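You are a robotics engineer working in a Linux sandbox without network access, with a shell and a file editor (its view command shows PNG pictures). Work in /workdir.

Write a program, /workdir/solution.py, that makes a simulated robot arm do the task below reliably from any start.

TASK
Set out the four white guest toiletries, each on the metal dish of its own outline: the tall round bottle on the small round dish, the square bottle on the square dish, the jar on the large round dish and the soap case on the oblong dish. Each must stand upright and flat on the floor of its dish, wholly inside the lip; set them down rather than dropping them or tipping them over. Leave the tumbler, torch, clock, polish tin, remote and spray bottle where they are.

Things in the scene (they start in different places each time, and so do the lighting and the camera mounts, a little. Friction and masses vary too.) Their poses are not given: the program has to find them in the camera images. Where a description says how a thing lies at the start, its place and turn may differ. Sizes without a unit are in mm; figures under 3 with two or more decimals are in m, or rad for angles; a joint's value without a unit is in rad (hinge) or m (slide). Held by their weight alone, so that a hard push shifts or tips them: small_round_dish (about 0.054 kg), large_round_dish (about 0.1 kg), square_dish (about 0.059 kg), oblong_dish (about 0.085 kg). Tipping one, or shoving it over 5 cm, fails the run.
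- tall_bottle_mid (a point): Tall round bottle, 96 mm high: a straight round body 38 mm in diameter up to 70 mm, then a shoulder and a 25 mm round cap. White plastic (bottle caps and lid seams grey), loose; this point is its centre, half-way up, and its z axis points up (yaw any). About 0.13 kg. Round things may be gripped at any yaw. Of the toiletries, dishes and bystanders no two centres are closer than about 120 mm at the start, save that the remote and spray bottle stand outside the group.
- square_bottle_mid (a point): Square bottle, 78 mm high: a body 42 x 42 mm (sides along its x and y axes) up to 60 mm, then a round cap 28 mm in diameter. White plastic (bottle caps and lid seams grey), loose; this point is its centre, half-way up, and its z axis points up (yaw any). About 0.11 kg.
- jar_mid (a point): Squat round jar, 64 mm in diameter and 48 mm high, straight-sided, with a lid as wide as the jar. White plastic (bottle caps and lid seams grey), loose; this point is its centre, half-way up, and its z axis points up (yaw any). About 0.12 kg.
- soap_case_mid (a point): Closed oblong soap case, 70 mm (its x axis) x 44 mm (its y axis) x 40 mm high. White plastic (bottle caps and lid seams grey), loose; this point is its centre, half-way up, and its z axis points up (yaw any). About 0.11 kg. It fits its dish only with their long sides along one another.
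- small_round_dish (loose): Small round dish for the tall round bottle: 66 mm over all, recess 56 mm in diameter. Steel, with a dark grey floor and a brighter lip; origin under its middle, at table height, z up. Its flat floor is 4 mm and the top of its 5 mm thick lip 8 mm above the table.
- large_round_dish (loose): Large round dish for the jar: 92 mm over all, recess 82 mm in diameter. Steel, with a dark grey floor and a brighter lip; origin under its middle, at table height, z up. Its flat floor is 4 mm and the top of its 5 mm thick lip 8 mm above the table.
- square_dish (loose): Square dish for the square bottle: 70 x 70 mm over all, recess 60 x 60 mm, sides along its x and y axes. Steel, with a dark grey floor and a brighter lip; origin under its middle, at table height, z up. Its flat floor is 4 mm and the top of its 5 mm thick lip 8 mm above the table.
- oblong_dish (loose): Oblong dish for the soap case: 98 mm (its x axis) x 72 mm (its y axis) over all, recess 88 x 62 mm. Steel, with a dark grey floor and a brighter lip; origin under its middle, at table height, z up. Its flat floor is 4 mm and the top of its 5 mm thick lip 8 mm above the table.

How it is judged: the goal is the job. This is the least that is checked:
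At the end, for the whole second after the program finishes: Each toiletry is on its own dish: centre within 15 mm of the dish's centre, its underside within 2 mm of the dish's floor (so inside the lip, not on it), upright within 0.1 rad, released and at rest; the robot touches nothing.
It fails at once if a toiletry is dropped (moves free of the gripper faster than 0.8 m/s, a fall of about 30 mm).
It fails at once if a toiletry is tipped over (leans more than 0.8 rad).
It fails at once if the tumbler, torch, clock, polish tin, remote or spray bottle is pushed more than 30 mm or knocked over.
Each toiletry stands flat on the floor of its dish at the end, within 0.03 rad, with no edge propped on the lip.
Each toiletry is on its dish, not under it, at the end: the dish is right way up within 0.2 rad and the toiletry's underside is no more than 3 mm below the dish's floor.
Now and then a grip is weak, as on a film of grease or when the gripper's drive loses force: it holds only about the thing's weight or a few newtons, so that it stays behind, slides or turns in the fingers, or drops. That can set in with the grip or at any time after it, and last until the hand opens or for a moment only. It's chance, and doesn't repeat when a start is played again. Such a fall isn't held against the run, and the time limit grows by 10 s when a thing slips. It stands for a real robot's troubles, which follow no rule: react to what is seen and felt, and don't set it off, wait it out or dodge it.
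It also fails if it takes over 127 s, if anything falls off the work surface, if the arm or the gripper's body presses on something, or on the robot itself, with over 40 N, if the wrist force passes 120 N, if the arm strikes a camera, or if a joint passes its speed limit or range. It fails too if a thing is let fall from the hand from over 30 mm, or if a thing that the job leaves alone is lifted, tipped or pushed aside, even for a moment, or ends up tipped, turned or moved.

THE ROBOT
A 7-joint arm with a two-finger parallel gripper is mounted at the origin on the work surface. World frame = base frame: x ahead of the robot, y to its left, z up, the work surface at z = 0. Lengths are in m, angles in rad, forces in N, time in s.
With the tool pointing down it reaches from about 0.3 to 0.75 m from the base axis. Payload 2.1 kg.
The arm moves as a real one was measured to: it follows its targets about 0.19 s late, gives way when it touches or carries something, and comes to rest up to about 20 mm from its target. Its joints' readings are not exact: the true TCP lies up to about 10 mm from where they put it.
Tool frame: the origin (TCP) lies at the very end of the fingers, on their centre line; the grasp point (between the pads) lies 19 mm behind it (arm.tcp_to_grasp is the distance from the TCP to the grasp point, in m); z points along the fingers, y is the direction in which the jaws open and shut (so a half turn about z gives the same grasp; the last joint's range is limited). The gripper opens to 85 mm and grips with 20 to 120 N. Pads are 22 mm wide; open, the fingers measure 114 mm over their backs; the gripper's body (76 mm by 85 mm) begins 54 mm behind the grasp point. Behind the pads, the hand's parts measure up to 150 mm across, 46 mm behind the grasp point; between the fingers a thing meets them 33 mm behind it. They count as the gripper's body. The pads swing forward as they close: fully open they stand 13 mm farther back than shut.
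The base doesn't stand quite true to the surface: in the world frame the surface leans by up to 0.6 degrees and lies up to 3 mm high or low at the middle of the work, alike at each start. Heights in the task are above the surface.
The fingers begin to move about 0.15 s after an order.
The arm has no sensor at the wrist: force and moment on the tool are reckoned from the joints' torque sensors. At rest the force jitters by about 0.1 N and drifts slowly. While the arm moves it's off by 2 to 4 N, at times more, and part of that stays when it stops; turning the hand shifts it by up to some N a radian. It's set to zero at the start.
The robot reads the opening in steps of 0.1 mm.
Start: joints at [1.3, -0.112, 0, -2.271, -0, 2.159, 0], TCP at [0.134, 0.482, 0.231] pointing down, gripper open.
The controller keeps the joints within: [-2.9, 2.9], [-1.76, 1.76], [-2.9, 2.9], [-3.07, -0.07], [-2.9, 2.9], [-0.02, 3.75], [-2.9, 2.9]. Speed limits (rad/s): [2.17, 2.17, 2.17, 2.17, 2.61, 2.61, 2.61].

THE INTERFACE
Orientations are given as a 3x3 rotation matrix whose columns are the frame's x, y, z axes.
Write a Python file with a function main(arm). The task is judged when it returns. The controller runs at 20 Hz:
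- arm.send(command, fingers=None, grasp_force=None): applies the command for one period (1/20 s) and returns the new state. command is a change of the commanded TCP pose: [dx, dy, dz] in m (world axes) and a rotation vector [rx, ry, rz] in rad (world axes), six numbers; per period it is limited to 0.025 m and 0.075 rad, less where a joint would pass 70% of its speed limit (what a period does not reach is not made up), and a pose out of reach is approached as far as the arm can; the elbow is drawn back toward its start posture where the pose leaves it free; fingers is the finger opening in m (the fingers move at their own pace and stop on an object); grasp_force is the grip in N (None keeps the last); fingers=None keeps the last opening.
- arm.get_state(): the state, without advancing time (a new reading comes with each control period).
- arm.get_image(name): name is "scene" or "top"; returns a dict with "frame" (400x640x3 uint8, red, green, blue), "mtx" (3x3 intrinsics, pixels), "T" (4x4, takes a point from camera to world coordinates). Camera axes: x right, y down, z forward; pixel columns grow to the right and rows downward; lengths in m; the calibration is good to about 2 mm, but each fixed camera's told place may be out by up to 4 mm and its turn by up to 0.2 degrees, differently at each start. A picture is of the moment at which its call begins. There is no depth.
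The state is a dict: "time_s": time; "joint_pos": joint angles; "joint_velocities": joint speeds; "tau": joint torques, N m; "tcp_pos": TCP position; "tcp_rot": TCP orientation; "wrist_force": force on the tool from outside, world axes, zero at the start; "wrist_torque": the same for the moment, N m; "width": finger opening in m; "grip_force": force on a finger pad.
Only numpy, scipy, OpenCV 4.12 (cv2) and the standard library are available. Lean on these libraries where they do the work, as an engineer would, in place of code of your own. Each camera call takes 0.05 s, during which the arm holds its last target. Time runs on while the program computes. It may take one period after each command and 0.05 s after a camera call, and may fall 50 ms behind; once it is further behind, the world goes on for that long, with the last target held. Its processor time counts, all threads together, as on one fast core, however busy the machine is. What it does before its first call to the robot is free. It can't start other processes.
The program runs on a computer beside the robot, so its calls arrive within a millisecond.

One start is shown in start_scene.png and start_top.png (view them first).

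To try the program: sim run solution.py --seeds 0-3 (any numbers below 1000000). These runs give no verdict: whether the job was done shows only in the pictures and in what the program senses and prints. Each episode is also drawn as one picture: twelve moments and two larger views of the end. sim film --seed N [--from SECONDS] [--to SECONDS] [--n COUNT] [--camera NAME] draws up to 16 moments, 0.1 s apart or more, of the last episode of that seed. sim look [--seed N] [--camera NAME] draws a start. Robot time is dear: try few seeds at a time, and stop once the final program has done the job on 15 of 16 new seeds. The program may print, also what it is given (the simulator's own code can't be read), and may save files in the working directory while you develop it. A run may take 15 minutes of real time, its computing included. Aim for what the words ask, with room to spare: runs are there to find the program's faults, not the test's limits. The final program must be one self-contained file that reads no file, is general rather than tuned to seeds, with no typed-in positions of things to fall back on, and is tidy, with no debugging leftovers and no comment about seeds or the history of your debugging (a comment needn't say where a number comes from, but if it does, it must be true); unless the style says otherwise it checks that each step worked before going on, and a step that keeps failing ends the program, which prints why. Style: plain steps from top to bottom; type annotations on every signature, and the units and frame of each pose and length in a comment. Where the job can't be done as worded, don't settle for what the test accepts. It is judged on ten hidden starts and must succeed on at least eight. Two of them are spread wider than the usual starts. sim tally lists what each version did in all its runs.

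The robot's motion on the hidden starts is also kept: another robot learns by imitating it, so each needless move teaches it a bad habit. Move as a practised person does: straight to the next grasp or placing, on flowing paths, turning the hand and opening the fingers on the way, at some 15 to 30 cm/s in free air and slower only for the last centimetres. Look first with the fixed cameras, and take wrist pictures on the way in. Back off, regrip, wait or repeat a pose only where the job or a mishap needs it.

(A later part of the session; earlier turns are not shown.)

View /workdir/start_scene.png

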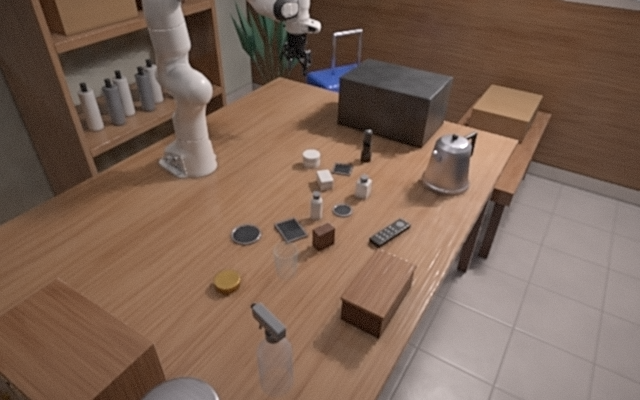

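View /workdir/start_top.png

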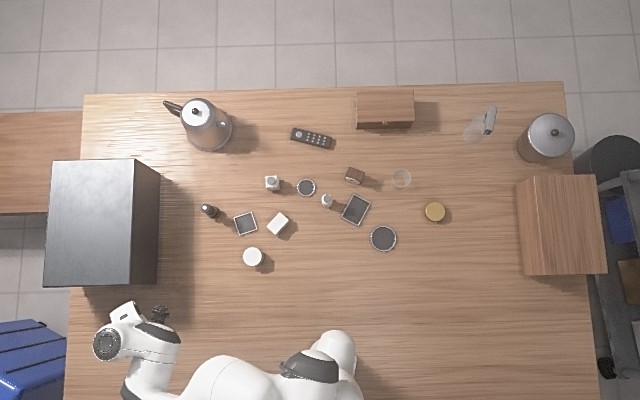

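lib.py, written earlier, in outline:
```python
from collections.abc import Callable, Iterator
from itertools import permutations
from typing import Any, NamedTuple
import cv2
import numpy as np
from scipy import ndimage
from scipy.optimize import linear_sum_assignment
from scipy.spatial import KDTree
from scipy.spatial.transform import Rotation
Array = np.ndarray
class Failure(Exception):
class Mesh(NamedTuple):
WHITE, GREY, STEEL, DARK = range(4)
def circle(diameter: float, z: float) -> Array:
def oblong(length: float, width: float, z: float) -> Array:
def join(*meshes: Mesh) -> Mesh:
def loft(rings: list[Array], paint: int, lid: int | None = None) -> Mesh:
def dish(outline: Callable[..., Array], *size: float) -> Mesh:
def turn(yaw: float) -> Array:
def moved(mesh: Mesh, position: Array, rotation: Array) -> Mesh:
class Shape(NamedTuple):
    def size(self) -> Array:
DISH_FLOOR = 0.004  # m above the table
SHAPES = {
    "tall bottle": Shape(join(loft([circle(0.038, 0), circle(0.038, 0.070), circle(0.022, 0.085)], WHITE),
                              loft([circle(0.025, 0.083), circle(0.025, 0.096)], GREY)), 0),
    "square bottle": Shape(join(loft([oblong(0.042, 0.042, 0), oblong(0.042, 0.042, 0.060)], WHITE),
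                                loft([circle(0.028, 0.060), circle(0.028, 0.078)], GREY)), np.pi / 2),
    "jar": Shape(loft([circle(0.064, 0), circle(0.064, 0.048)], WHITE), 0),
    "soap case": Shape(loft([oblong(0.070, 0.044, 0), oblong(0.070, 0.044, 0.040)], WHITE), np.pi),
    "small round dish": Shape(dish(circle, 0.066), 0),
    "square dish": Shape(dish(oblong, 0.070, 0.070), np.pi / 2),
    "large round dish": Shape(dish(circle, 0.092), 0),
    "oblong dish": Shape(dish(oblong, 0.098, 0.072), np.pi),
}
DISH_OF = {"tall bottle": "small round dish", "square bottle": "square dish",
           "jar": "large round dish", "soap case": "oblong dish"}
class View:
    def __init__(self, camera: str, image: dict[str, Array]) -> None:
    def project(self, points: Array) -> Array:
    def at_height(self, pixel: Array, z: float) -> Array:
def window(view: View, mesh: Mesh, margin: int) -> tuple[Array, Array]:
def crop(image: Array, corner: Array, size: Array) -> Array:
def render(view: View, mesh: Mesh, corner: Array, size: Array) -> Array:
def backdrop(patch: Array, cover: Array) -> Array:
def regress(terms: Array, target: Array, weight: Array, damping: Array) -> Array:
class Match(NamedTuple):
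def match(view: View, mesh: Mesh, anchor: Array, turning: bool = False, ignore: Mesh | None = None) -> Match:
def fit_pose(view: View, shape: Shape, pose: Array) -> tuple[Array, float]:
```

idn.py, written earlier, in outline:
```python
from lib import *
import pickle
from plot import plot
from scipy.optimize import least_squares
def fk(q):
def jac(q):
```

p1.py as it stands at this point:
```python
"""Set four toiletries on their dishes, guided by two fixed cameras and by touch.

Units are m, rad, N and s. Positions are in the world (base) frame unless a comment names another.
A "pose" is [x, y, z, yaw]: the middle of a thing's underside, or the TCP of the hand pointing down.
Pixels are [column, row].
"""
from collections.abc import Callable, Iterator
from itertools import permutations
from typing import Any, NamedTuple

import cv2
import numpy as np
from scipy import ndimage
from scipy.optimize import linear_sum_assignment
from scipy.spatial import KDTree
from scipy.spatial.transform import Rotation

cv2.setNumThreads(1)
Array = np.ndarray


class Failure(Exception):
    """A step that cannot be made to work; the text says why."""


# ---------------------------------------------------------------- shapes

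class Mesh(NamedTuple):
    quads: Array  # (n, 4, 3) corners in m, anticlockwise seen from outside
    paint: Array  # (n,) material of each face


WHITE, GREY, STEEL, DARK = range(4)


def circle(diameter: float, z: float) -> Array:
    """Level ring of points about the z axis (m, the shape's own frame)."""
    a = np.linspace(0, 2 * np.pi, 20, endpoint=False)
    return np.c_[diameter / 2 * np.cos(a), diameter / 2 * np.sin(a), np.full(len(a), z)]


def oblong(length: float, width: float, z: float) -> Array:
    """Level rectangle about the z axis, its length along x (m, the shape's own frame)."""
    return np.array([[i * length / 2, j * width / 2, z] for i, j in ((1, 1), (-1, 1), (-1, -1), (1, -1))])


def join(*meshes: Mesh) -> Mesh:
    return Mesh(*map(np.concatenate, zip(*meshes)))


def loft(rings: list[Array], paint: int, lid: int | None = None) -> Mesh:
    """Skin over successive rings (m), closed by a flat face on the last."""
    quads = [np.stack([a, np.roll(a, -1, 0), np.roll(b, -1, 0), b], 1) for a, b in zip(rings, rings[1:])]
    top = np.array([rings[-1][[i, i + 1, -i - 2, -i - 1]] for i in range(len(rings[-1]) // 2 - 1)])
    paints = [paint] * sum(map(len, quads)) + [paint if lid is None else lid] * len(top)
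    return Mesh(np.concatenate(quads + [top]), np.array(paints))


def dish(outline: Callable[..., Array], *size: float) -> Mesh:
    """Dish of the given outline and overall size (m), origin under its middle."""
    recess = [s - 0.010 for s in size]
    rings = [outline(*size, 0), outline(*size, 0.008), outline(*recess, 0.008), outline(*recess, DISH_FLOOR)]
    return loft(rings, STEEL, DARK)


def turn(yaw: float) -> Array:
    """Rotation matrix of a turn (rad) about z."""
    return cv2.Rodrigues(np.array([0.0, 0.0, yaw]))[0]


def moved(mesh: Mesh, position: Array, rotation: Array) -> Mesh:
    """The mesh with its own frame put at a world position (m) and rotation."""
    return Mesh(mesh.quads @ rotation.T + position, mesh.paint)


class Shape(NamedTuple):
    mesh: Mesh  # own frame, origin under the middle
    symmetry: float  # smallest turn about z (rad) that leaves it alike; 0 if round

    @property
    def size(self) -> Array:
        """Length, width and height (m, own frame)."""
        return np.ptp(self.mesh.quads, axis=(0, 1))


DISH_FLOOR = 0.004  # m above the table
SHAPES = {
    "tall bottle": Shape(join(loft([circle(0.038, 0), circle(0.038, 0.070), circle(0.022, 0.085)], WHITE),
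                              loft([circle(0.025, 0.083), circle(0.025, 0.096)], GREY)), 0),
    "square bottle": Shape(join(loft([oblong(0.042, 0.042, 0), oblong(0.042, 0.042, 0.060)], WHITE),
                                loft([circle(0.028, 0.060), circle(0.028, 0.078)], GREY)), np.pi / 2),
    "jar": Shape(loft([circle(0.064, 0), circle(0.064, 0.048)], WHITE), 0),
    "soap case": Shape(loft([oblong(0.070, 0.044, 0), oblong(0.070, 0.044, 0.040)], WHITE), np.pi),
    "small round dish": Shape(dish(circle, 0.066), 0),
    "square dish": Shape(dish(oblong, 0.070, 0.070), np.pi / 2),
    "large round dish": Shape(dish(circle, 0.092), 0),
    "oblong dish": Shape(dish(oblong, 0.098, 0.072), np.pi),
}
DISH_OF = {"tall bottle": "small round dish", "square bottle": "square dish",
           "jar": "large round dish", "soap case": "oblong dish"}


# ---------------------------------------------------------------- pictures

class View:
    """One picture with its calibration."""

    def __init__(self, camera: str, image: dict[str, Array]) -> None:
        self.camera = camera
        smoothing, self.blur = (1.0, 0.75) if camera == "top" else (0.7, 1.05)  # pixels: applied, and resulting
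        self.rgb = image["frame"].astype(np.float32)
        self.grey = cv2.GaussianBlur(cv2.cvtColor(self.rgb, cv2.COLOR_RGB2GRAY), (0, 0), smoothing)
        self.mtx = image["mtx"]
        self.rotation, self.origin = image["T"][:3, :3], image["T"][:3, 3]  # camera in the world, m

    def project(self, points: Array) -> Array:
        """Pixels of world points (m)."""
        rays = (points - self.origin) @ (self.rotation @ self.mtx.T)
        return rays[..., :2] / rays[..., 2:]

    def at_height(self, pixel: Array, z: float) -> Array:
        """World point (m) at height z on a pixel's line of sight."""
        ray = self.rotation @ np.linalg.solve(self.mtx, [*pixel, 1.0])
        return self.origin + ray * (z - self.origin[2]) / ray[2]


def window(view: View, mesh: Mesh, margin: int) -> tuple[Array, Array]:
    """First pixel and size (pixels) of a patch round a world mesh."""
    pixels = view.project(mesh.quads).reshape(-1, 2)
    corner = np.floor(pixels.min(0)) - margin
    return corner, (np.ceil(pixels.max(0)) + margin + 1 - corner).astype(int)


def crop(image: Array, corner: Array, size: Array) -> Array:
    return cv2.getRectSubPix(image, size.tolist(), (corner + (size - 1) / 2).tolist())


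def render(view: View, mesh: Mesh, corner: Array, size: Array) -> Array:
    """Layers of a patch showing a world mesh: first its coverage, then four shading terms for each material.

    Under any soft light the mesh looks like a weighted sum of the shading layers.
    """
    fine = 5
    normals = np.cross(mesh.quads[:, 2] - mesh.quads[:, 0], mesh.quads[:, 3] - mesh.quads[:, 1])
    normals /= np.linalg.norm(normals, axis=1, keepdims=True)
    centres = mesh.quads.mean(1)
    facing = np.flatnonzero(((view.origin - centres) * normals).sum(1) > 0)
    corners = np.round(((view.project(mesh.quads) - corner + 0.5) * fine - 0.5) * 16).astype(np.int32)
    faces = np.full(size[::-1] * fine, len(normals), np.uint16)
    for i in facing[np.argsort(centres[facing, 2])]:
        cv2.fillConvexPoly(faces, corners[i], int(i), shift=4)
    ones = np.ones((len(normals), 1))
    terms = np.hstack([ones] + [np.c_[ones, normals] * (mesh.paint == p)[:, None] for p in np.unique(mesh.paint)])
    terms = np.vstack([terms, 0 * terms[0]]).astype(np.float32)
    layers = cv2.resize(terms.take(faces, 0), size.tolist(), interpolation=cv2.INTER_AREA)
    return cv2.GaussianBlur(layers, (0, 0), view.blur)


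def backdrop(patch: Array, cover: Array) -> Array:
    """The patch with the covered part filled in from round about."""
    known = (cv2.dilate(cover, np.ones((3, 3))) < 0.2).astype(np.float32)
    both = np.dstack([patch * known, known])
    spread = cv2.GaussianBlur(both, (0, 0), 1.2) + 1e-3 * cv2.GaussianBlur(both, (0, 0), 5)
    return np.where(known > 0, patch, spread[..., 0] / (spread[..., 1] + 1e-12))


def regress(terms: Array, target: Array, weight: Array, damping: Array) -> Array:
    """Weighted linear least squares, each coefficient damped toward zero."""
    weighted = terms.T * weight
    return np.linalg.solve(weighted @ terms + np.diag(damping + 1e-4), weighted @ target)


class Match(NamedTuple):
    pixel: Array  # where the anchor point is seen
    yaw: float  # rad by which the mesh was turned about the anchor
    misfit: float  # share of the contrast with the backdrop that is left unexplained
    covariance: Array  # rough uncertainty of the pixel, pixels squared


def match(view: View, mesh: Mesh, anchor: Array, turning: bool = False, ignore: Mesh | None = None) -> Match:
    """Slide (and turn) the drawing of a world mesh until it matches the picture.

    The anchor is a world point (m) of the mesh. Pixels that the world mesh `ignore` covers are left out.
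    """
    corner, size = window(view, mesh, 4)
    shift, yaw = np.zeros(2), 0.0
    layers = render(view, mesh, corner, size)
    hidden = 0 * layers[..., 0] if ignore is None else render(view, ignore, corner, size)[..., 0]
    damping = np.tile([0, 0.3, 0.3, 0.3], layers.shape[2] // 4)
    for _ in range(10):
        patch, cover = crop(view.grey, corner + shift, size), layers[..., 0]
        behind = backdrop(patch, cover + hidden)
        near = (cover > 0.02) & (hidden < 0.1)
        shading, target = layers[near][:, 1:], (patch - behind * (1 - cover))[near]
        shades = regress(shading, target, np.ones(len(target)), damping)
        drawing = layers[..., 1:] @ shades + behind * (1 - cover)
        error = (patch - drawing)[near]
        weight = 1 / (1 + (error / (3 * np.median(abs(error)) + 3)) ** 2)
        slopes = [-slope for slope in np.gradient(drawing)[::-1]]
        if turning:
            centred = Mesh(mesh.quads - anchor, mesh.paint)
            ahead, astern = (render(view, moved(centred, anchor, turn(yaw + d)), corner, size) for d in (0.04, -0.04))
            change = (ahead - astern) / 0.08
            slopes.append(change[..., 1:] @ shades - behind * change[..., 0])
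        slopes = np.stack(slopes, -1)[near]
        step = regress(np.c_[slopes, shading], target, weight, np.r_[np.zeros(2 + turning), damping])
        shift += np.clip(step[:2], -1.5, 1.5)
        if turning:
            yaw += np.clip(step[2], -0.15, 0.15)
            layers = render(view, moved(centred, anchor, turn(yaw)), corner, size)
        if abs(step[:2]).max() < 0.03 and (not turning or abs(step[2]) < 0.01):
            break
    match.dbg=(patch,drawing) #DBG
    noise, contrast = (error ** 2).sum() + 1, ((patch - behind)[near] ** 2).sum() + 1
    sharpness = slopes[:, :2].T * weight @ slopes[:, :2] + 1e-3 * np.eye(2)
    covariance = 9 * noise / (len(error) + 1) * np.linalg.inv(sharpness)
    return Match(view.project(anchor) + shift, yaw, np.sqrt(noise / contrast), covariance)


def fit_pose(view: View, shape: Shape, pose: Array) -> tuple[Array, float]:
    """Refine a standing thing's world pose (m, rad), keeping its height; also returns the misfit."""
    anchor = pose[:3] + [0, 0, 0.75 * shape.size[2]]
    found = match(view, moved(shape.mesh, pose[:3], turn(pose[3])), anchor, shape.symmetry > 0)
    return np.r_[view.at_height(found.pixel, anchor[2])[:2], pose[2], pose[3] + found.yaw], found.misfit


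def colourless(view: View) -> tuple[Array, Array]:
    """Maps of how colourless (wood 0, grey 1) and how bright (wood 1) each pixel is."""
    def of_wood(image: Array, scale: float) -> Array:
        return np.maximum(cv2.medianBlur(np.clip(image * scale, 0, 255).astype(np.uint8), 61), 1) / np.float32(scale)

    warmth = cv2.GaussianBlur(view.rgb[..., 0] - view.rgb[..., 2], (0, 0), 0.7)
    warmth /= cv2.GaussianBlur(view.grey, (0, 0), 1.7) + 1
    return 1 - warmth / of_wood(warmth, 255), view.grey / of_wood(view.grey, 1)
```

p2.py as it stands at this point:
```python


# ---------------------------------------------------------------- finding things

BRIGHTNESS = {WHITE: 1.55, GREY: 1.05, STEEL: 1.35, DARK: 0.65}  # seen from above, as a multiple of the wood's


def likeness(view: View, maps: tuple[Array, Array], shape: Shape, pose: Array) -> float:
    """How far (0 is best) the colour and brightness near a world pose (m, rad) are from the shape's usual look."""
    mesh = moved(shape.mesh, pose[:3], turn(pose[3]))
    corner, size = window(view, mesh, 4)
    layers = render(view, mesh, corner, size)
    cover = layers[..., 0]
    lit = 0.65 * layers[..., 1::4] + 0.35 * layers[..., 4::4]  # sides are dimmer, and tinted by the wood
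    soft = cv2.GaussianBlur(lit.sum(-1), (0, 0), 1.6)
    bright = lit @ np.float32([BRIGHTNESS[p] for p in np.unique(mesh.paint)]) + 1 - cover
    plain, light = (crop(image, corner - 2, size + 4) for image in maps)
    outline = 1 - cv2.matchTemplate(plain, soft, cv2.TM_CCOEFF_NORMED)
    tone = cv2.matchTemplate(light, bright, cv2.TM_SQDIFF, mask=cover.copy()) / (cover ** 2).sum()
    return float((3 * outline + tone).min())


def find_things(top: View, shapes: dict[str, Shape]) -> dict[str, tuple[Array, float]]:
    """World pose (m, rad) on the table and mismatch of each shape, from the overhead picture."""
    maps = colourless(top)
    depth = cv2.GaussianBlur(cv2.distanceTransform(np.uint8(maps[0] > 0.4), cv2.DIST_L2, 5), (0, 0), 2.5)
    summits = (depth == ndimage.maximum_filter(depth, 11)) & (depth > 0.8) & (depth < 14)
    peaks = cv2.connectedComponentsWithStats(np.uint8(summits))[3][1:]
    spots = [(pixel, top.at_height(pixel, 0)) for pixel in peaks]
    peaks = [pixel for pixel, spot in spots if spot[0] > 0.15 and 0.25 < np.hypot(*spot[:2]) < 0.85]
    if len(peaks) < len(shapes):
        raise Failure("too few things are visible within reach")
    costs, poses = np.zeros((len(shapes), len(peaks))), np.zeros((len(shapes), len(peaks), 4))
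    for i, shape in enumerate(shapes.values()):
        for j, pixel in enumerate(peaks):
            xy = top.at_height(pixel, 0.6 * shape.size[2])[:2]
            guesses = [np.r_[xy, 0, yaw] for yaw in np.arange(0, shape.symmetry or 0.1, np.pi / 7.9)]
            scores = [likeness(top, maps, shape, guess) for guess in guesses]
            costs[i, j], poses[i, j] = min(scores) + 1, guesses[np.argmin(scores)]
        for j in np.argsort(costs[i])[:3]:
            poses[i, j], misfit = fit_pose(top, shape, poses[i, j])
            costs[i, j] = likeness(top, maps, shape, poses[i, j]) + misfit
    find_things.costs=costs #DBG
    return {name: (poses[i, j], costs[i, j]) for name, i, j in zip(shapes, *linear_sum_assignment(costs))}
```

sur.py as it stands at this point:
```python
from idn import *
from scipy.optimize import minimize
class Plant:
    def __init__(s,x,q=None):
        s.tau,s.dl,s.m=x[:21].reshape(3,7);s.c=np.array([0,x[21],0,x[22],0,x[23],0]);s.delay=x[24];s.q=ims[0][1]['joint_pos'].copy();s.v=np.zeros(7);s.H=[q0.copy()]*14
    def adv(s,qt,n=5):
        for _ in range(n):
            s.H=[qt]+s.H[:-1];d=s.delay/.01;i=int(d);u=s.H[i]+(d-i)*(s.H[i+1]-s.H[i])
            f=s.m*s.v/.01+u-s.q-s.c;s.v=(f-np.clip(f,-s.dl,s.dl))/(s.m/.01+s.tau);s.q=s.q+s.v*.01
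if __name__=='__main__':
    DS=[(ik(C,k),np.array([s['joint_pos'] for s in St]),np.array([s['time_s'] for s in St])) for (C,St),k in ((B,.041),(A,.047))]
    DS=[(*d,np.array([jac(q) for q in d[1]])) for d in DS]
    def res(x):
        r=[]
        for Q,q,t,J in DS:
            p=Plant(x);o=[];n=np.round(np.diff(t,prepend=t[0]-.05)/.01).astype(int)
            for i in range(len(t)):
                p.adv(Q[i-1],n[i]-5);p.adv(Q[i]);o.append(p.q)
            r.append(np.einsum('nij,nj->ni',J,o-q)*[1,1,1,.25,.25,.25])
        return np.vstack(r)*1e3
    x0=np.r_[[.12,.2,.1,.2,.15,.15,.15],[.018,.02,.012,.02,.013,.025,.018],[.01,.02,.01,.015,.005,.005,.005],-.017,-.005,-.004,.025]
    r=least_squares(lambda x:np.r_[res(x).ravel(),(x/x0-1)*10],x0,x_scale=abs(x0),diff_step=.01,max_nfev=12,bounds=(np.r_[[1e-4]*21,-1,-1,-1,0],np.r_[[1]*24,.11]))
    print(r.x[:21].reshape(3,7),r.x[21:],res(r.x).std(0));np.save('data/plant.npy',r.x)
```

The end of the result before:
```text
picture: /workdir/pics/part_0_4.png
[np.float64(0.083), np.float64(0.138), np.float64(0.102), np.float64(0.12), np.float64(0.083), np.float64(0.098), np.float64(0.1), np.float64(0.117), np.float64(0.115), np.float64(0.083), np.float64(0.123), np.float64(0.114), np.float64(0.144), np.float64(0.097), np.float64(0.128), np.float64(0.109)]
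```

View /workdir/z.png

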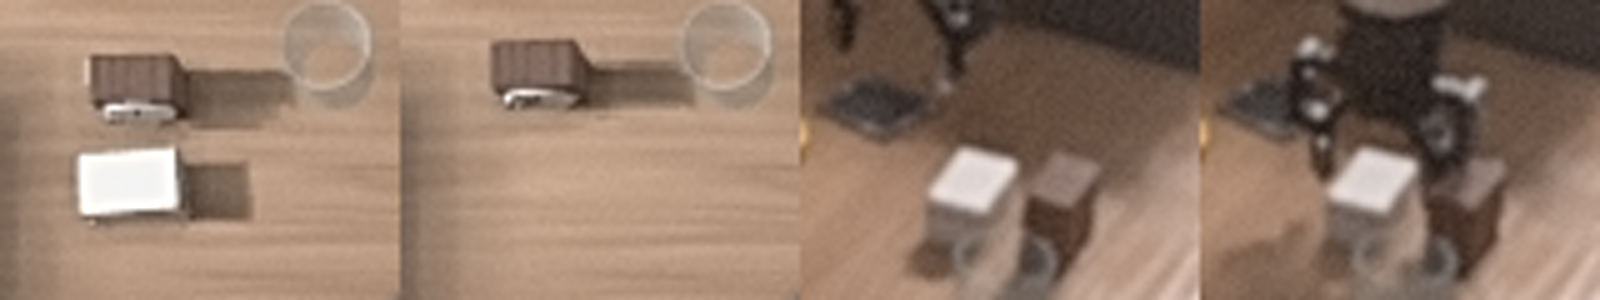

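```bash
cd /workdir; cat > t6.py <<'E'
from lib import *
import pickle
ims=[]
for s in range(16):
    d=pickle.load(open(f'data/s{s}.pkl','rb')); v=View('top',d['top'][0]);N,L=colourless(v)
    r,g,b=cv2.split(cv2.GaussianBlur(v.rgb,(0,0),1.5))
    med=lambda a:np.maximum(cv2.medianBlur(np.clip(a*500,0,255).astype(np.uint8),61),1)/500
    a,c=(r-g)/(g+1),(g-b)/(g+1);H=a/med(a)-c/med(c)
    ims.append(np.clip(128+200*H,0,255).astype(np.uint8)[100:320,130:510])
cv2.imwrite('z.png',np.vstack([np.hstack(ims[i*4:i*4+4]) for i in range(4)]))
E
python3 t6.py
```

View /workdir/z.png

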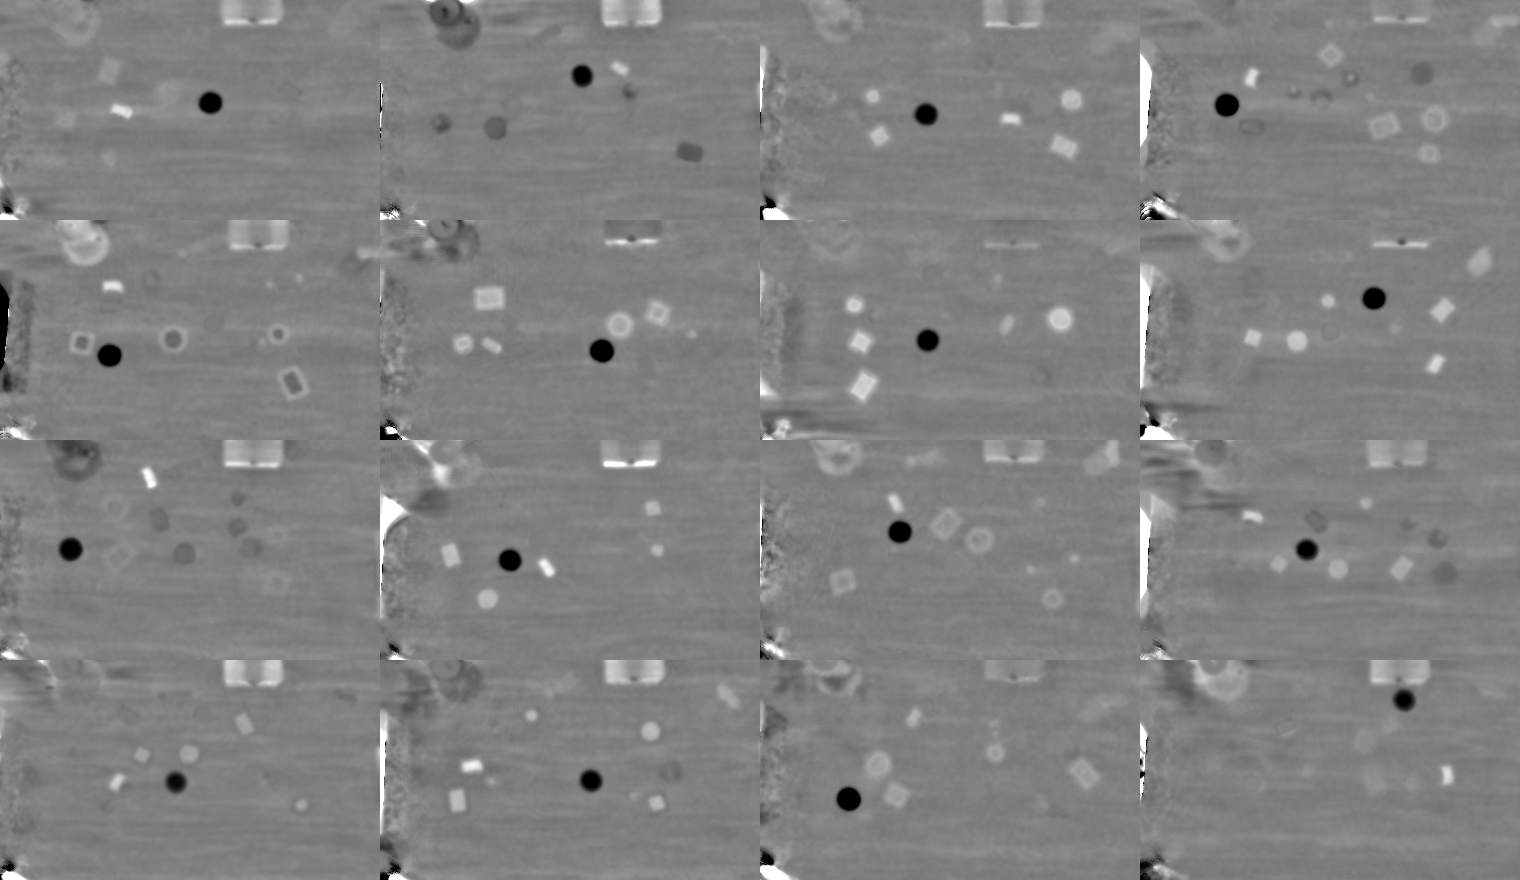

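```bash
cd /workdir; python3 - <<'E'
s=open('p1.py').read()
s=s[:s.index("\n\ndef colourless")]
s=s.replace('''
DISH_OF =''','''
BYSTANDERS = {  # sizes estimated from camera pictures
    "polish tin": Shape(loft([circle(0.068, 0), circle(0.068, 0.024)], GREY), 0),
    "remote": Shape(loft([oblong(0.150, 0.045, 0), oblong(0.150, 0.045, 0.022)], GREY), np.pi),
    "clock": Shape(loft([oblong(0.062, 0.038, 0), oblong(0.062, 0.038, 0.064)], GREY), np.pi),
    "torch": Shape(loft([circle(0.040, 0), circle(0.040, 0.045), circle(0.030, 0.055), circle(0.030, 0.133)], GREY), 0),
    "tumbler": Shape(loft([circle(0.062, 0), circle(0.068, 0.092), circle(0.060, 0.092), circle(0.054, 0.008)],
                          GREY, DARK), 0),
}
DISH_OF =''')
s=s.replace('''        return np.ptp(self.mesh.quads, axis=(0, 1))
''','''        return np.ptp(self.mesh.quads, axis=(0, 1))

    def at(self, pose: Array) -> Mesh:
        """Its world mesh when it stands at a world pose (m, rad)."""
        return moved(self.mesh, pose[:3], turn(pose[3]))
''').replace("moved(shape.mesh, pose[:3], turn(pose[3]))","shape.at(pose)")
open('p1.py','w').write(s)
s=open('p3.py').read().replace("moved(shape.mesh, pose[:3], turn(pose[3]))","shape.at(pose)");open('p3.py','w').write(s)
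E
cat > p2.py <<'E'


# ---------------------------------------------------------------- finding things

BRIGHTNESS = {WHITE: 1.55, GREY: 1.05, STEEL: 1.35, DARK: 0.65}  # seen from above, as a multiple of the wood's


class Tones:
    """How each pixel of a picture differs from the wood around it."""

    def __init__(self, view: View) -> None:
        def relative(image: Array, scale: float) -> Array:
            return image * scale / np.maximum(cv2.medianBlur(np.uint8(np.clip(image * scale, 0, 255)), 61), 1)

        red, green, blue = cv2.split(cv2.GaussianBlur(view.rgb, (0, 0), 0.8))
        level = cv2.GaussianBlur(view.grey, (0, 0), 1.6) + 1  # the cameras blur colour more than brightness
        self.plain = 1 - relative((red - blue) / level, 255)  # wood 0, colourless 1
        self.ruddy = relative((red - green) / level, 500) - relative((green - blue) / level, 500)  # yellow < 0 < red
        self.light = relative(view.grey, 1)  # wood 1


def in_reach(top: View, pixels: Array) -> list[Array]:
    """Those overhead pixels that show the table in front of the robot, within its reach or just beyond."""
    spots = [top.at_height(pixel, 0) for pixel in pixels]
    return [pixel for pixel, (x, y, _) in zip(pixels, spots) if x > 0.15 and abs(y) < 0.58 and np.hypot(x, y) < 0.84]


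def peaks_of(image: Array, least: float) -> Array:
    """Pixels of the local maxima above a threshold, highest first."""
    summits = (image == cv2.dilate(image, np.ones((11, 11)))) & (image > least)
    pixels = np.int32(cv2.connectedComponentsWithStats(np.uint8(summits))[3][1:].round())
    return pixels[np.argsort(-image[pixels[:, 1], pixels[:, 0]])]


def unclaimed(view: View, poses: dict[str, Array]) -> Array:
    """Mask of the pixels away from the things at the given world poses (m, rad)."""
    mask = np.ones(view.grey.shape, np.uint8)
    for name, pose in poses.items():
        pixels = view.project((SHAPES | BYSTANDERS)[name].at(pose).quads).reshape(-1, 2)
        cv2.fillConvexPoly(mask, cv2.convexHull(np.int32(pixels.round())), 0)
    return cv2.erode(mask, np.ones((5, 5)))


def guesses(top: View, shape: Shape, pixel: Array) -> list[Array]:
    """World poses (m, rad), at a spread of yaws, of a shape that stands on the table and is seen at a pixel."""
    xy = top.at_height(pixel, 0.6 * shape.size[2])[:2]
    return [np.r_[xy, 0, yaw] for yaw in np.arange(0, shape.symmetry or 0.1, 0.4)]


def unlikeness(top: View, tones: Tones, mesh: Mesh) -> float:
    """How far (0 is best) the colour and brightness at a white or steel world mesh are from its usual look."""
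    corner, size = window(top, mesh, 4)
    layers = render(top, mesh, corner, size)
    cover = layers[..., 0].copy()
    lit = 0.65 * layers[..., 1::4] + 0.35 * layers[..., 4::4]  # sides are dimmer, and tinted by the wood
    bright = lit @ np.float32([BRIGHTNESS[paint] for paint in np.unique(mesh.paint)]) + 1 - cover
    plain, light = (crop(image, corner - 2, size + 4) for image in (tones.plain, tones.light))
    outline = 1 - cv2.matchTemplate(plain, cv2.GaussianBlur(lit.sum(-1), (0, 0), 1.6), cv2.TM_CCOEFF_NORMED)
    tone = cv2.matchTemplate(light, bright, cv2.TM_SQDIFF, mask=cover) / (cover ** 2).sum()
    return float((3 * outline + tone).min())


def find_things(top: View, tones: Tones, names: list[str], known: dict[str, Array]) -> dict[str, Array]:
    """World poses (m, rad) of the named toiletries and dishes, sought away from the known things."""
    blobs = np.uint8(tones.plain > 0.4) * unclaimed(top, known)
    pixels = in_reach(top, peaks_of(cv2.GaussianBlur(cv2.distanceTransform(blobs, cv2.DIST_L2, 5), (0, 0), 2.5), 0.8))
    if len(pixels) < len(names):
        raise Failure("too few things are visible within reach")
    costs, poses = np.zeros((len(names), len(pixels))), np.zeros((len(names), len(pixels), 4))
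    for i, shape in enumerate(SHAPES[name] for name in names):
        for j, pixel in enumerate(pixels):
            trials = guesses(top, shape, pixel)
            scores = [unlikeness(top, tones, shape.at(pose)) for pose in trials]
            costs[i, j], poses[i, j] = min(scores) + 1, trials[np.argmin(scores)]
        for j in np.argsort(costs[i])[:3]:
            poses[i, j], misfit = fit_pose(top, shape, poses[i, j])
            costs[i, j] = unlikeness(top, tones, shape.at(poses[i, j])) + misfit
    find_things.costs=costs #DBG
    found = {}
    for name, i, j in zip(names, *linear_sum_assignment(costs)):
        if costs[i, j] > 1.6:
            raise Failure(f"cannot find the {name} standing on the table")
        found[name] = poses[i, j]
    return found


def find_bystanders(top: View, tones: Tones, scene: View, known: dict[str, Array]) -> dict[str, Array]:
    """World poses (m, rad) of those bystanders that can be recognised, each by its own tone."""
    dark = np.clip((0.8 - tones.light) / 0.3, 0, 1)
    dark_aside = np.clip((0.9 - Tones(scene).light) / 0.3, 0, 1)
    evidence = {"polish tin": -tones.ruddy / 0.5, "remote": tones.plain / 0.7, "clock": tones.ruddy / 0.35,
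                "torch": dark + tones.plain, "tumbler": tones.plain / 0.4}
    found: dict[str, Array] = {}
    for name, shape in BYSTANDERS.items():
        image = np.float32(np.clip(evidence[name], -0.3, 1.2) * unclaimed(top, known | found))
        blobs = cv2.GaussianBlur(image, (0, 0), 6) - cv2.GaussianBlur(image, (0, 0), 12)
        best = 0.55; dbg=[] #DBG2
        for pixel in in_reach(top, peaks_of(blobs, 0.04))[:6]:
            dbg.append(0) #DBG
            for pose in guesses(top, shape, pixel):
                corner, size = window(top, shape.at(pose), 4)
                pattern = cv2.GaussianBlur(render(top, shape.at(pose), corner, size)[..., 1], (0, 0), 1.3)
                scores = cv2.matchTemplate(crop(image, corner - 8, size + 16), pattern, cv2.TM_CCOEFF_NORMED)
                _, score, _, shift = cv2.minMaxLoc(scores)
                middle = top.at_height(pixel + shift - 8, 0.6 * shape.size[2])
                if name in ("clock", "torch"):  # unlike a shadow, these are dark from the side too
                    score -= 0.25 * (1 - cv2.getRectSubPix(dark_aside, (7, 7), scene.project(middle).tolist()).max())
                dbg[-1]=max(dbg[-1],score) #DBG
                if score > best:
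                    best, found[name] = score, np.r_[middle[:2], pose[2:]]
        if 'SHOW' in globals(): print(name[:5],np.sort(dbg+[0])[::-1][:2].round(2),end=' ') #DBG
    return found


def find_surroundings(top: View, known: dict[str, Array]) -> Array:
    """World points (m) over the outlines of the big dark or colourless things around the group."""
    warmth = cv2.GaussianBlur((view_warmth := top.rgb[..., 0] - top.rgb[..., 2]), (0, 0), 1.5) / (top.grey + 1)
    middle = top.project(np.mean([pose[:3] for pose in known.values()], 0)).tolist()
    wood_grey, wood_warmth = (np.median(cv2.getRectSubPix(image, (200, 100), middle)) for image in (top.grey, warmth))
    mask = np.uint8((top.grey < 0.45 * wood_grey) | (warmth < 0.6 * wood_warmth)) * unclaimed(top, known)
    mask = cv2.dilate(cv2.erode(mask, np.ones((9, 9))), np.ones((13, 13)))
    outline = np.argwhere(mask > cv2.erode(mask, np.ones((3, 3))))[::3, ::-1]
    return top.at_height(outline, 0) + [0, 0, 0.22]
E
python3 - <<'E'
s=open('/workdir/p2.py').read().replace("(view_warmth := top.rgb[..., 0] - top.rgb[..., 2])","top.rgb[..., 0] - top.rgb[..., 2]")
s=s.replace("-> list[Array]:\n    \"\"\"Those","-> Array:\n    \"\"\"Those").replace('''    spots = [top.at_height(pixel, 0) for pixel in pixels]
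    return [pixel for pixel, (x, y, _) in zip(pixels, spots) if x > 0.15 and abs(y) < 0.58 and np.hypot(x, y) < 0.84]''','''    x, y, _ = top.at_height(pixels, 0).T
    return pixels[(x > 0.15) & (abs(y) < 0.58) & (np.hypot(x, y) < 0.84)]''')
open('/workdir/p2.py','w').write(s)
s=open('/workdir/p1.py').read()
s=s.replace('''pixel: Array, z: float) -> Array:
        """World point (m) at height z on a pixel's line of sight."""
        ray = self.rotation @ np.linalg.solve(self.mtx, [*pixel, 1.0])
        return self.origin + ray * (z - self.origin[2]) / ray[2]''','''pixels: Array, z: float) -> Array:
        """World points (m) at world height z (m) on the pixels' lines of sight."""
        rays = np.insert(pixels, 2, 1, axis=-1) @ np.linalg.inv(self.mtx).T @ self.rotation.T
        return self.origin + rays * (z - self.origin[2]) / rays[..., 2:]''')
open('/workdir/p1.py','w').write(s)
E
cat > t7.py <<'E'
import pickle,time,sys
exec(open('p1.py').read()+open('p2.py').read());SHOW=1
ims=[]
for s in range(int(sys.argv[1]),int(sys.argv[1])+16):
    if s<16: d=pickle.load(open(f'data/s{s}.pkl','rb')); v=View('top',d['top'][0]);w=View('scene',d['scene'][0])
    else: d=pickle.load(open(f'data/r{s}.pkl','rb'))['ims']; v=View('top',d[0][2]);w=View('scene',d[1][2])
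    t=time.process_time();T=Tones(v)
    f=find_things(v,T,list(SHAPES),{});f|=find_bystanders(v,T,w,f);su=find_surroundings(v,f)
    C=find_things.costs;i,j=linear_sum_assignment(C);mg=[]
    for a,b in zip(i,j):
        K=C.copy();K[a,b]=9;mg.append(K[linear_sum_assignment(K)].sum()-C[i,j].sum())
    print(s,round(time.process_time()-t,2),'margin',np.argmin(mg),round(min(mg),2),'worst',C[i,j].max().round(2))
    im=cv2.resize(v.rgb.astype(np.uint8),None,fx=1.5,fy=1.5)
    for n,p in f.items():
        cv2.polylines(im,[cv2.convexHull(np.int32((v.project((SHAPES|BYSTANDERS)[n].at(p).quads).reshape(-1,2)*1.5+.25).round()))],1,{'clock':(255,0,0),'torch':(0,255,0),'tumbler':(0,0,255),'tall bottle':(255,0,255)}.get(n,(0,255,255)))
    for u in v.project(su*[1,1,0]): cv2.circle(im,np.int32(u*1.5),1,(255,255,0))
    ims.append(im[170:440,220:730])
cv2.imwrite('z.png',np.vstack([np.hstack(ims[i*4:i*4+4]) for i in range(4)])[...,::-1])
E
OPENBLAS_NUM_THREADS=1 python3 t7.py 0
```

View /workdir/z.png

```bash
cd /workdir; cp lib.py lib0.py; sed -i 's/from lib import/from lib0 import/' idn.py; cp data/r0.pkl data/id0.pkl; cp data/r1.pkl data/id1.pkl; cp data/r3.pkl data/id3.pkl; sed -i 's#data/r0.pkl#data/id0.pkl#' idn.py
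cat > sur.py <<'E'
from idn import *
def mass(q,ms,arm):
    P,A=joint_axes(q);M=np.diag(arm)
    for m,p,n in ((ms[0],P[3],3),(ms[1],P[5],4),(ms[2],P[6]+A[6]*.13,6)):
        J=np.cross(A,p-P).T;J[:,n:]=0;M=M+m*J.T@J
    return M
class Plant:
    def __init__(s,x):
        s.K=np.array([40,30,50,25,35,25,10.])*x[0];s.D=x[1:8];s.F=x[8:15];s.x=x;s.c=np.array([0,x[15],0,x[16],0,0,0]);s.delay=x[24];s.q=ims[0][1]['joint_pos'].copy();s.v=np.zeros(7);s.H=[q0.copy()]*18;s.f=np.zeros(7)
    def adv(s,qt,n=5):
        if n<1: return
        x=s.x;J=jac(s.q);K=np.diag(s.K)+J.T*np.repeat(x[17:19],3)@J;D=np.diag(s.D)+J.T*np.repeat(x[19:21],3)@J;M=mass(s.q,x[21:24],[x[25]]*4+[x[26]]*3)
        W=np.linalg.inv(M/.01+D+K*.01);w=.6/np.diag(W)
        for _ in range(n):
            s.H=[qt]+s.H[:-1];d=s.delay/.01;i=int(d);u=s.H[i]+(d-i)*(s.H[i+1]-s.H[i])
            v0=W@(M@s.v/.01+K@(u-s.q)+s.c)
            for _ in range(4): s.f=np.minimum(np.maximum(s.f-w*(v0+W@s.f),-s.F),s.F)
            s.v=v0+W@s.f;s.q=s.q+s.v*.01
if __name__=='__main__':
    L=[(B,.041),(A,.047)]
    for k in (1,3):
        S=pickle.load(open(f'data/id{k}.pkl','rb'))['steps'];L.append((([s[0] for s in S],[s[1] for s in S]),.047))
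    DS=[(ik(C,k),np.array([s['joint_pos'] for s in St]),np.array([s['time_s'] for s in St])) for (C,St),k in L]
    DS=[(*d,np.array([jac(q) for q in d[1]])) for d in DS]
    def res(x):
        r=[]
        for Q,q,t,J in DS:
            p=Plant(x);o=[];n=np.round(np.diff(t,prepend=t[0]-.05)/.01).astype(int)
            for i in range(len(t)):
                p.adv(Q[i-1],n[i]-5);p.adv(Q[i]);o.append(p.q)
            r.append(np.einsum('nij,nj->ni',J,o-q)*[1,1,1,.25,.25,.25])
        return np.vstack(r)*1e3
    x0=np.r_[1,4,6,5,5,3,2,1,.6,1,.6,1,.5,.5,.4,.3,.1,750,15,37,2,4,3,1.5,.06,.2,.1]
    def f(x): return np.r_[res(x).ravel(),(x/x0-1)*3]
    from multiprocessing import Pool
    lo=np.full(27,1e-3);lo[15:17]=-5;hi=np.full(27,5000.);hi[24]=.13
    with Pool(4) as P: r=least_squares(f,x0,x_scale=abs(x0),diff_step=.01,max_nfev=16,bounds=(lo,hi),workers=P.map)
    print(r.x,res(r.x).std(0));np.save('data/plant.npy',r.x)
E
OPENBLAS_NUM_THREADS=1 python3 sur.py
```

```text
polis [0.93 0.7 ] remot [0.89 0.89] clock [0.94 0.65] torch [0.94 0.83] tumbl [0.91 0.55] 0 0.76 margin 0 0.25 worst 0.45
polis [0.98 0.45] remot [0.93 0.93] clock [0.86 0.74] torch [0.9  0.66] tumbl [0.94 0.54] 1 0.77 margin 0 0.39 worst 0.56
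polis [0.95 0.55] remot [0.96 0.96] clock [0.93 0.68] torch [0.97 0.57] tumbl [0.94 0.5 ] 2 0.71 margin 0 0.54 worst 0.6
polis [0.91 0.66] remot [0.96 0.96] clock [0.9 0.6] torch [0.93 0.67] tumbl [0.87 0.54] 3 0.8 margin 0 0.24 worst 0.38
polis [0.92 0.67] remot [0.97 0.97] clock [0.9  0.61] torch [0.95 0.6 ] tumbl [0.9  0.62] 4 0.78 margin 0 0.55 worst 0.4
polis [0.87 0.5 ] remot [0.89 0.89] clock [0.93 0.75] torch [0.96 0.89] tumbl [0.93 0.63] 5 0.72 margin 0 0.37 worst 0.41
polis [0.95 0.73] remot [0.96 0.96] clock [0.94 0.67] torch [0.96 0.57] tumbl [0.95 0.56] 6 0.72 margin 0 0.4 worst 0.5
polis [0.92 0.64] remot [0.96 0.96] clock [0.96 0.7 ] torch [0.94 0.63] tumbl [0.89 0.56] 7 0.69 margin 1 0.41 worst 0.49
polis [0.96 0.78] remot [0.96 0.96] clock [0.98 0.49] torch [0.89 0.57] tumbl [0.95 0.47] 8 0.73 margin 0 0.42 worst 0.42
polis [0.94 0.62] remot [0.94 0.94] clock [0.97 0.48] torch [0.92 0.85] tumbl [0.91 0.6 ] 9 0.71 margin 0 0.35 worst 0.46
polis [0.92 0.62] remot [0.92 0.92] clock [0.96 0.73] torch [0.96 0.83] tumbl [0.93 0.51] 10 0.67 margin 0 0.49 worst 0.39
polis [0.98 0.6 ] remot [0.95 0.95] clock [0.87 0.72] torch [0.88 0.68] tumbl [0.91 0.61] 11 0.66 margin 0 0.48 worst 0.29
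polis [0.99 0.67] remot [0.96 0.96] clock [0.88 0.53] torch [0.94 0.53] tumbl [0.95 0.61] 12 0.71 margin 0 0.07 worst 0.74
polis [0.97 0.71] remot [0.9 0.9] clock [0.96 0.49] torch [0.94 0.49] tumbl [0.95 0.59] 13 0.64 margin 0 0.62 worst 0.4
polis [0.9  0.62] remot [0.88 0.88] clock [0.93 0.67] torch [0.91 0.59] tumbl [0.92 0.51] 14 0.66 margin 1 0.35 worst 0.39
polis [0.98 0.62] remot [0.9 0.9] clock [0.89 0.58] torch [0.95 0.42] tumbl [0.88 0.63] 15 0.73 margin 0 0.27 worst 0.57
```

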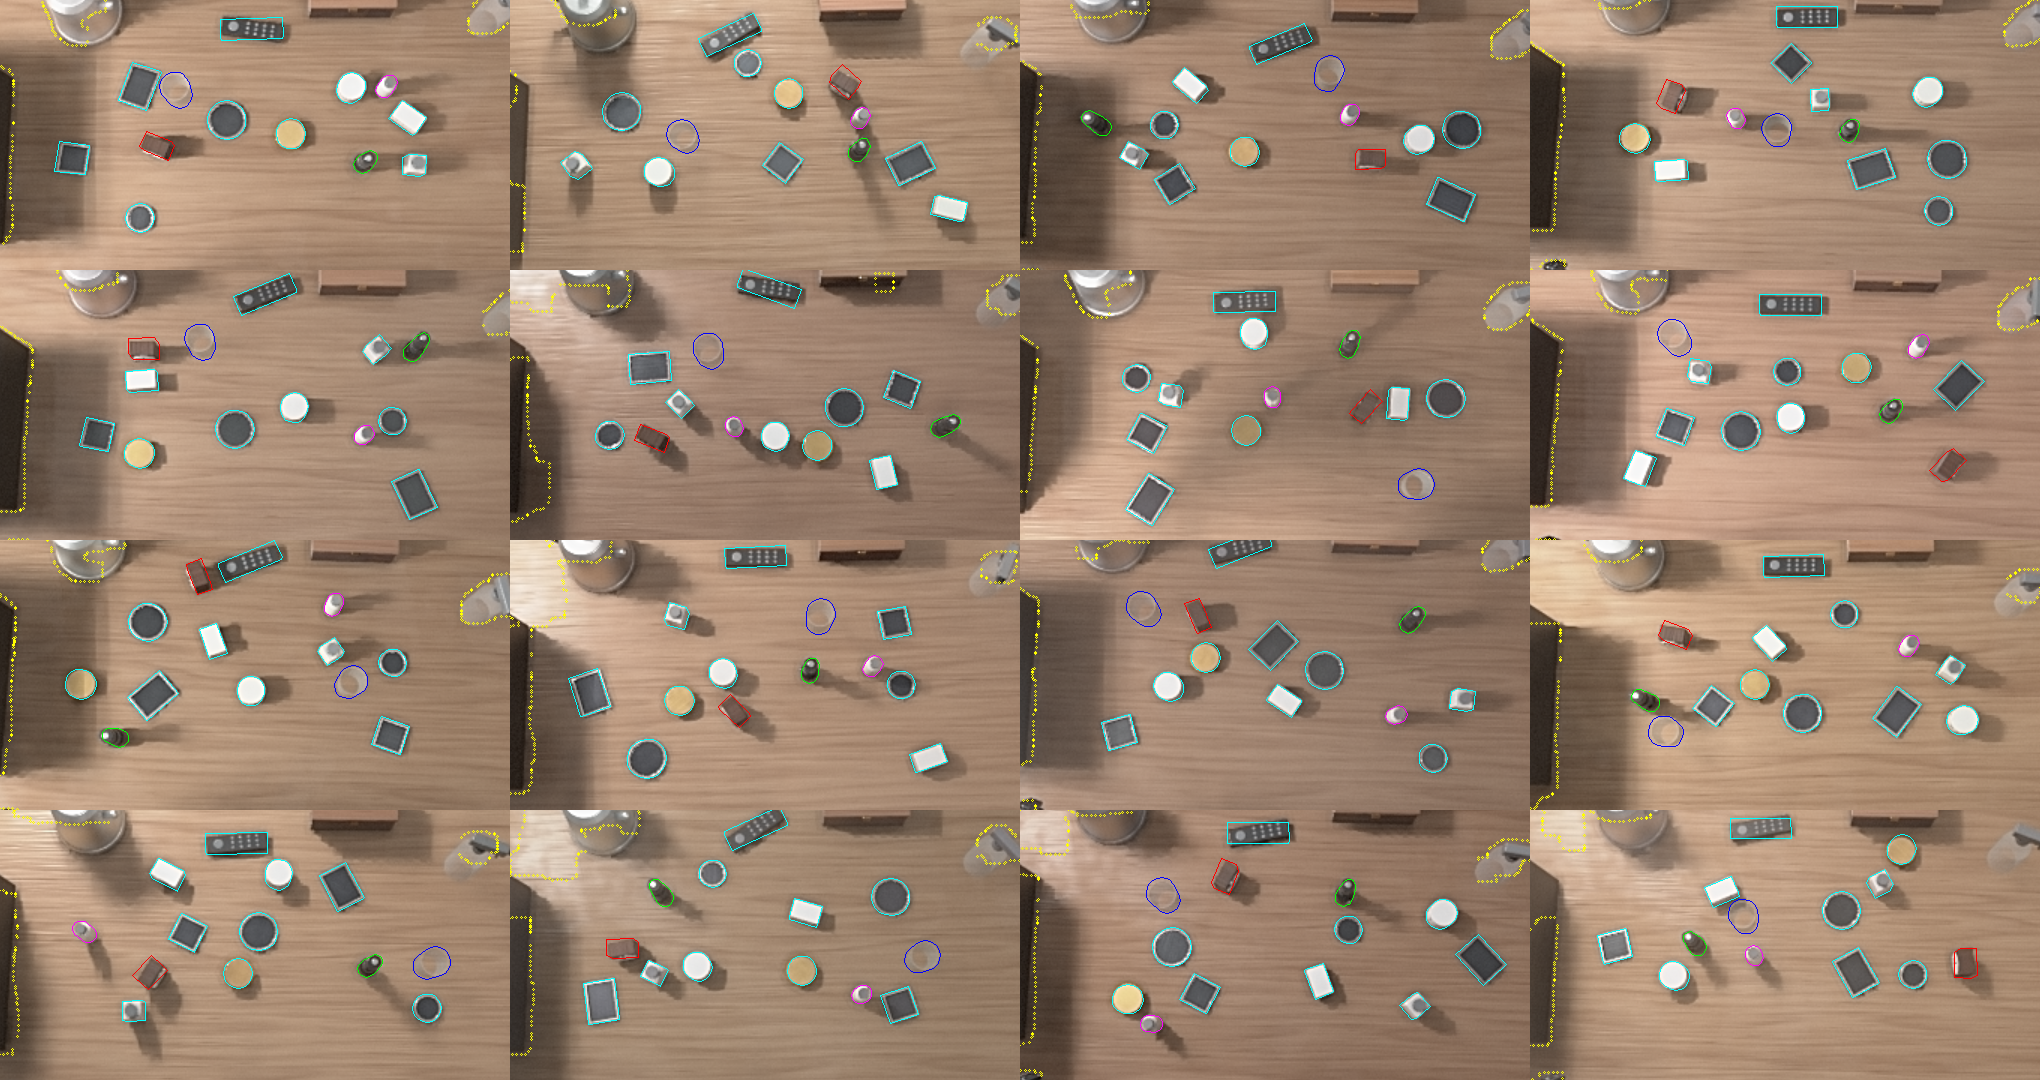

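```text
[ 0.7277  3.9939  3.96    4.2562  4.0742  2.0807  1.8536  0.7601  0.2674  0.4908  0.3185  0.4341  0.5024  0.5587  0.2317  0.7651 -0.2911 92.8046  6.5289  5.759   0.8698  2.6322  0.9176  0.4752
  0.0836  0.2368  0.0461] [1.6282 1.3562 1.6682 0.7558 0.8929 0.5783]
```

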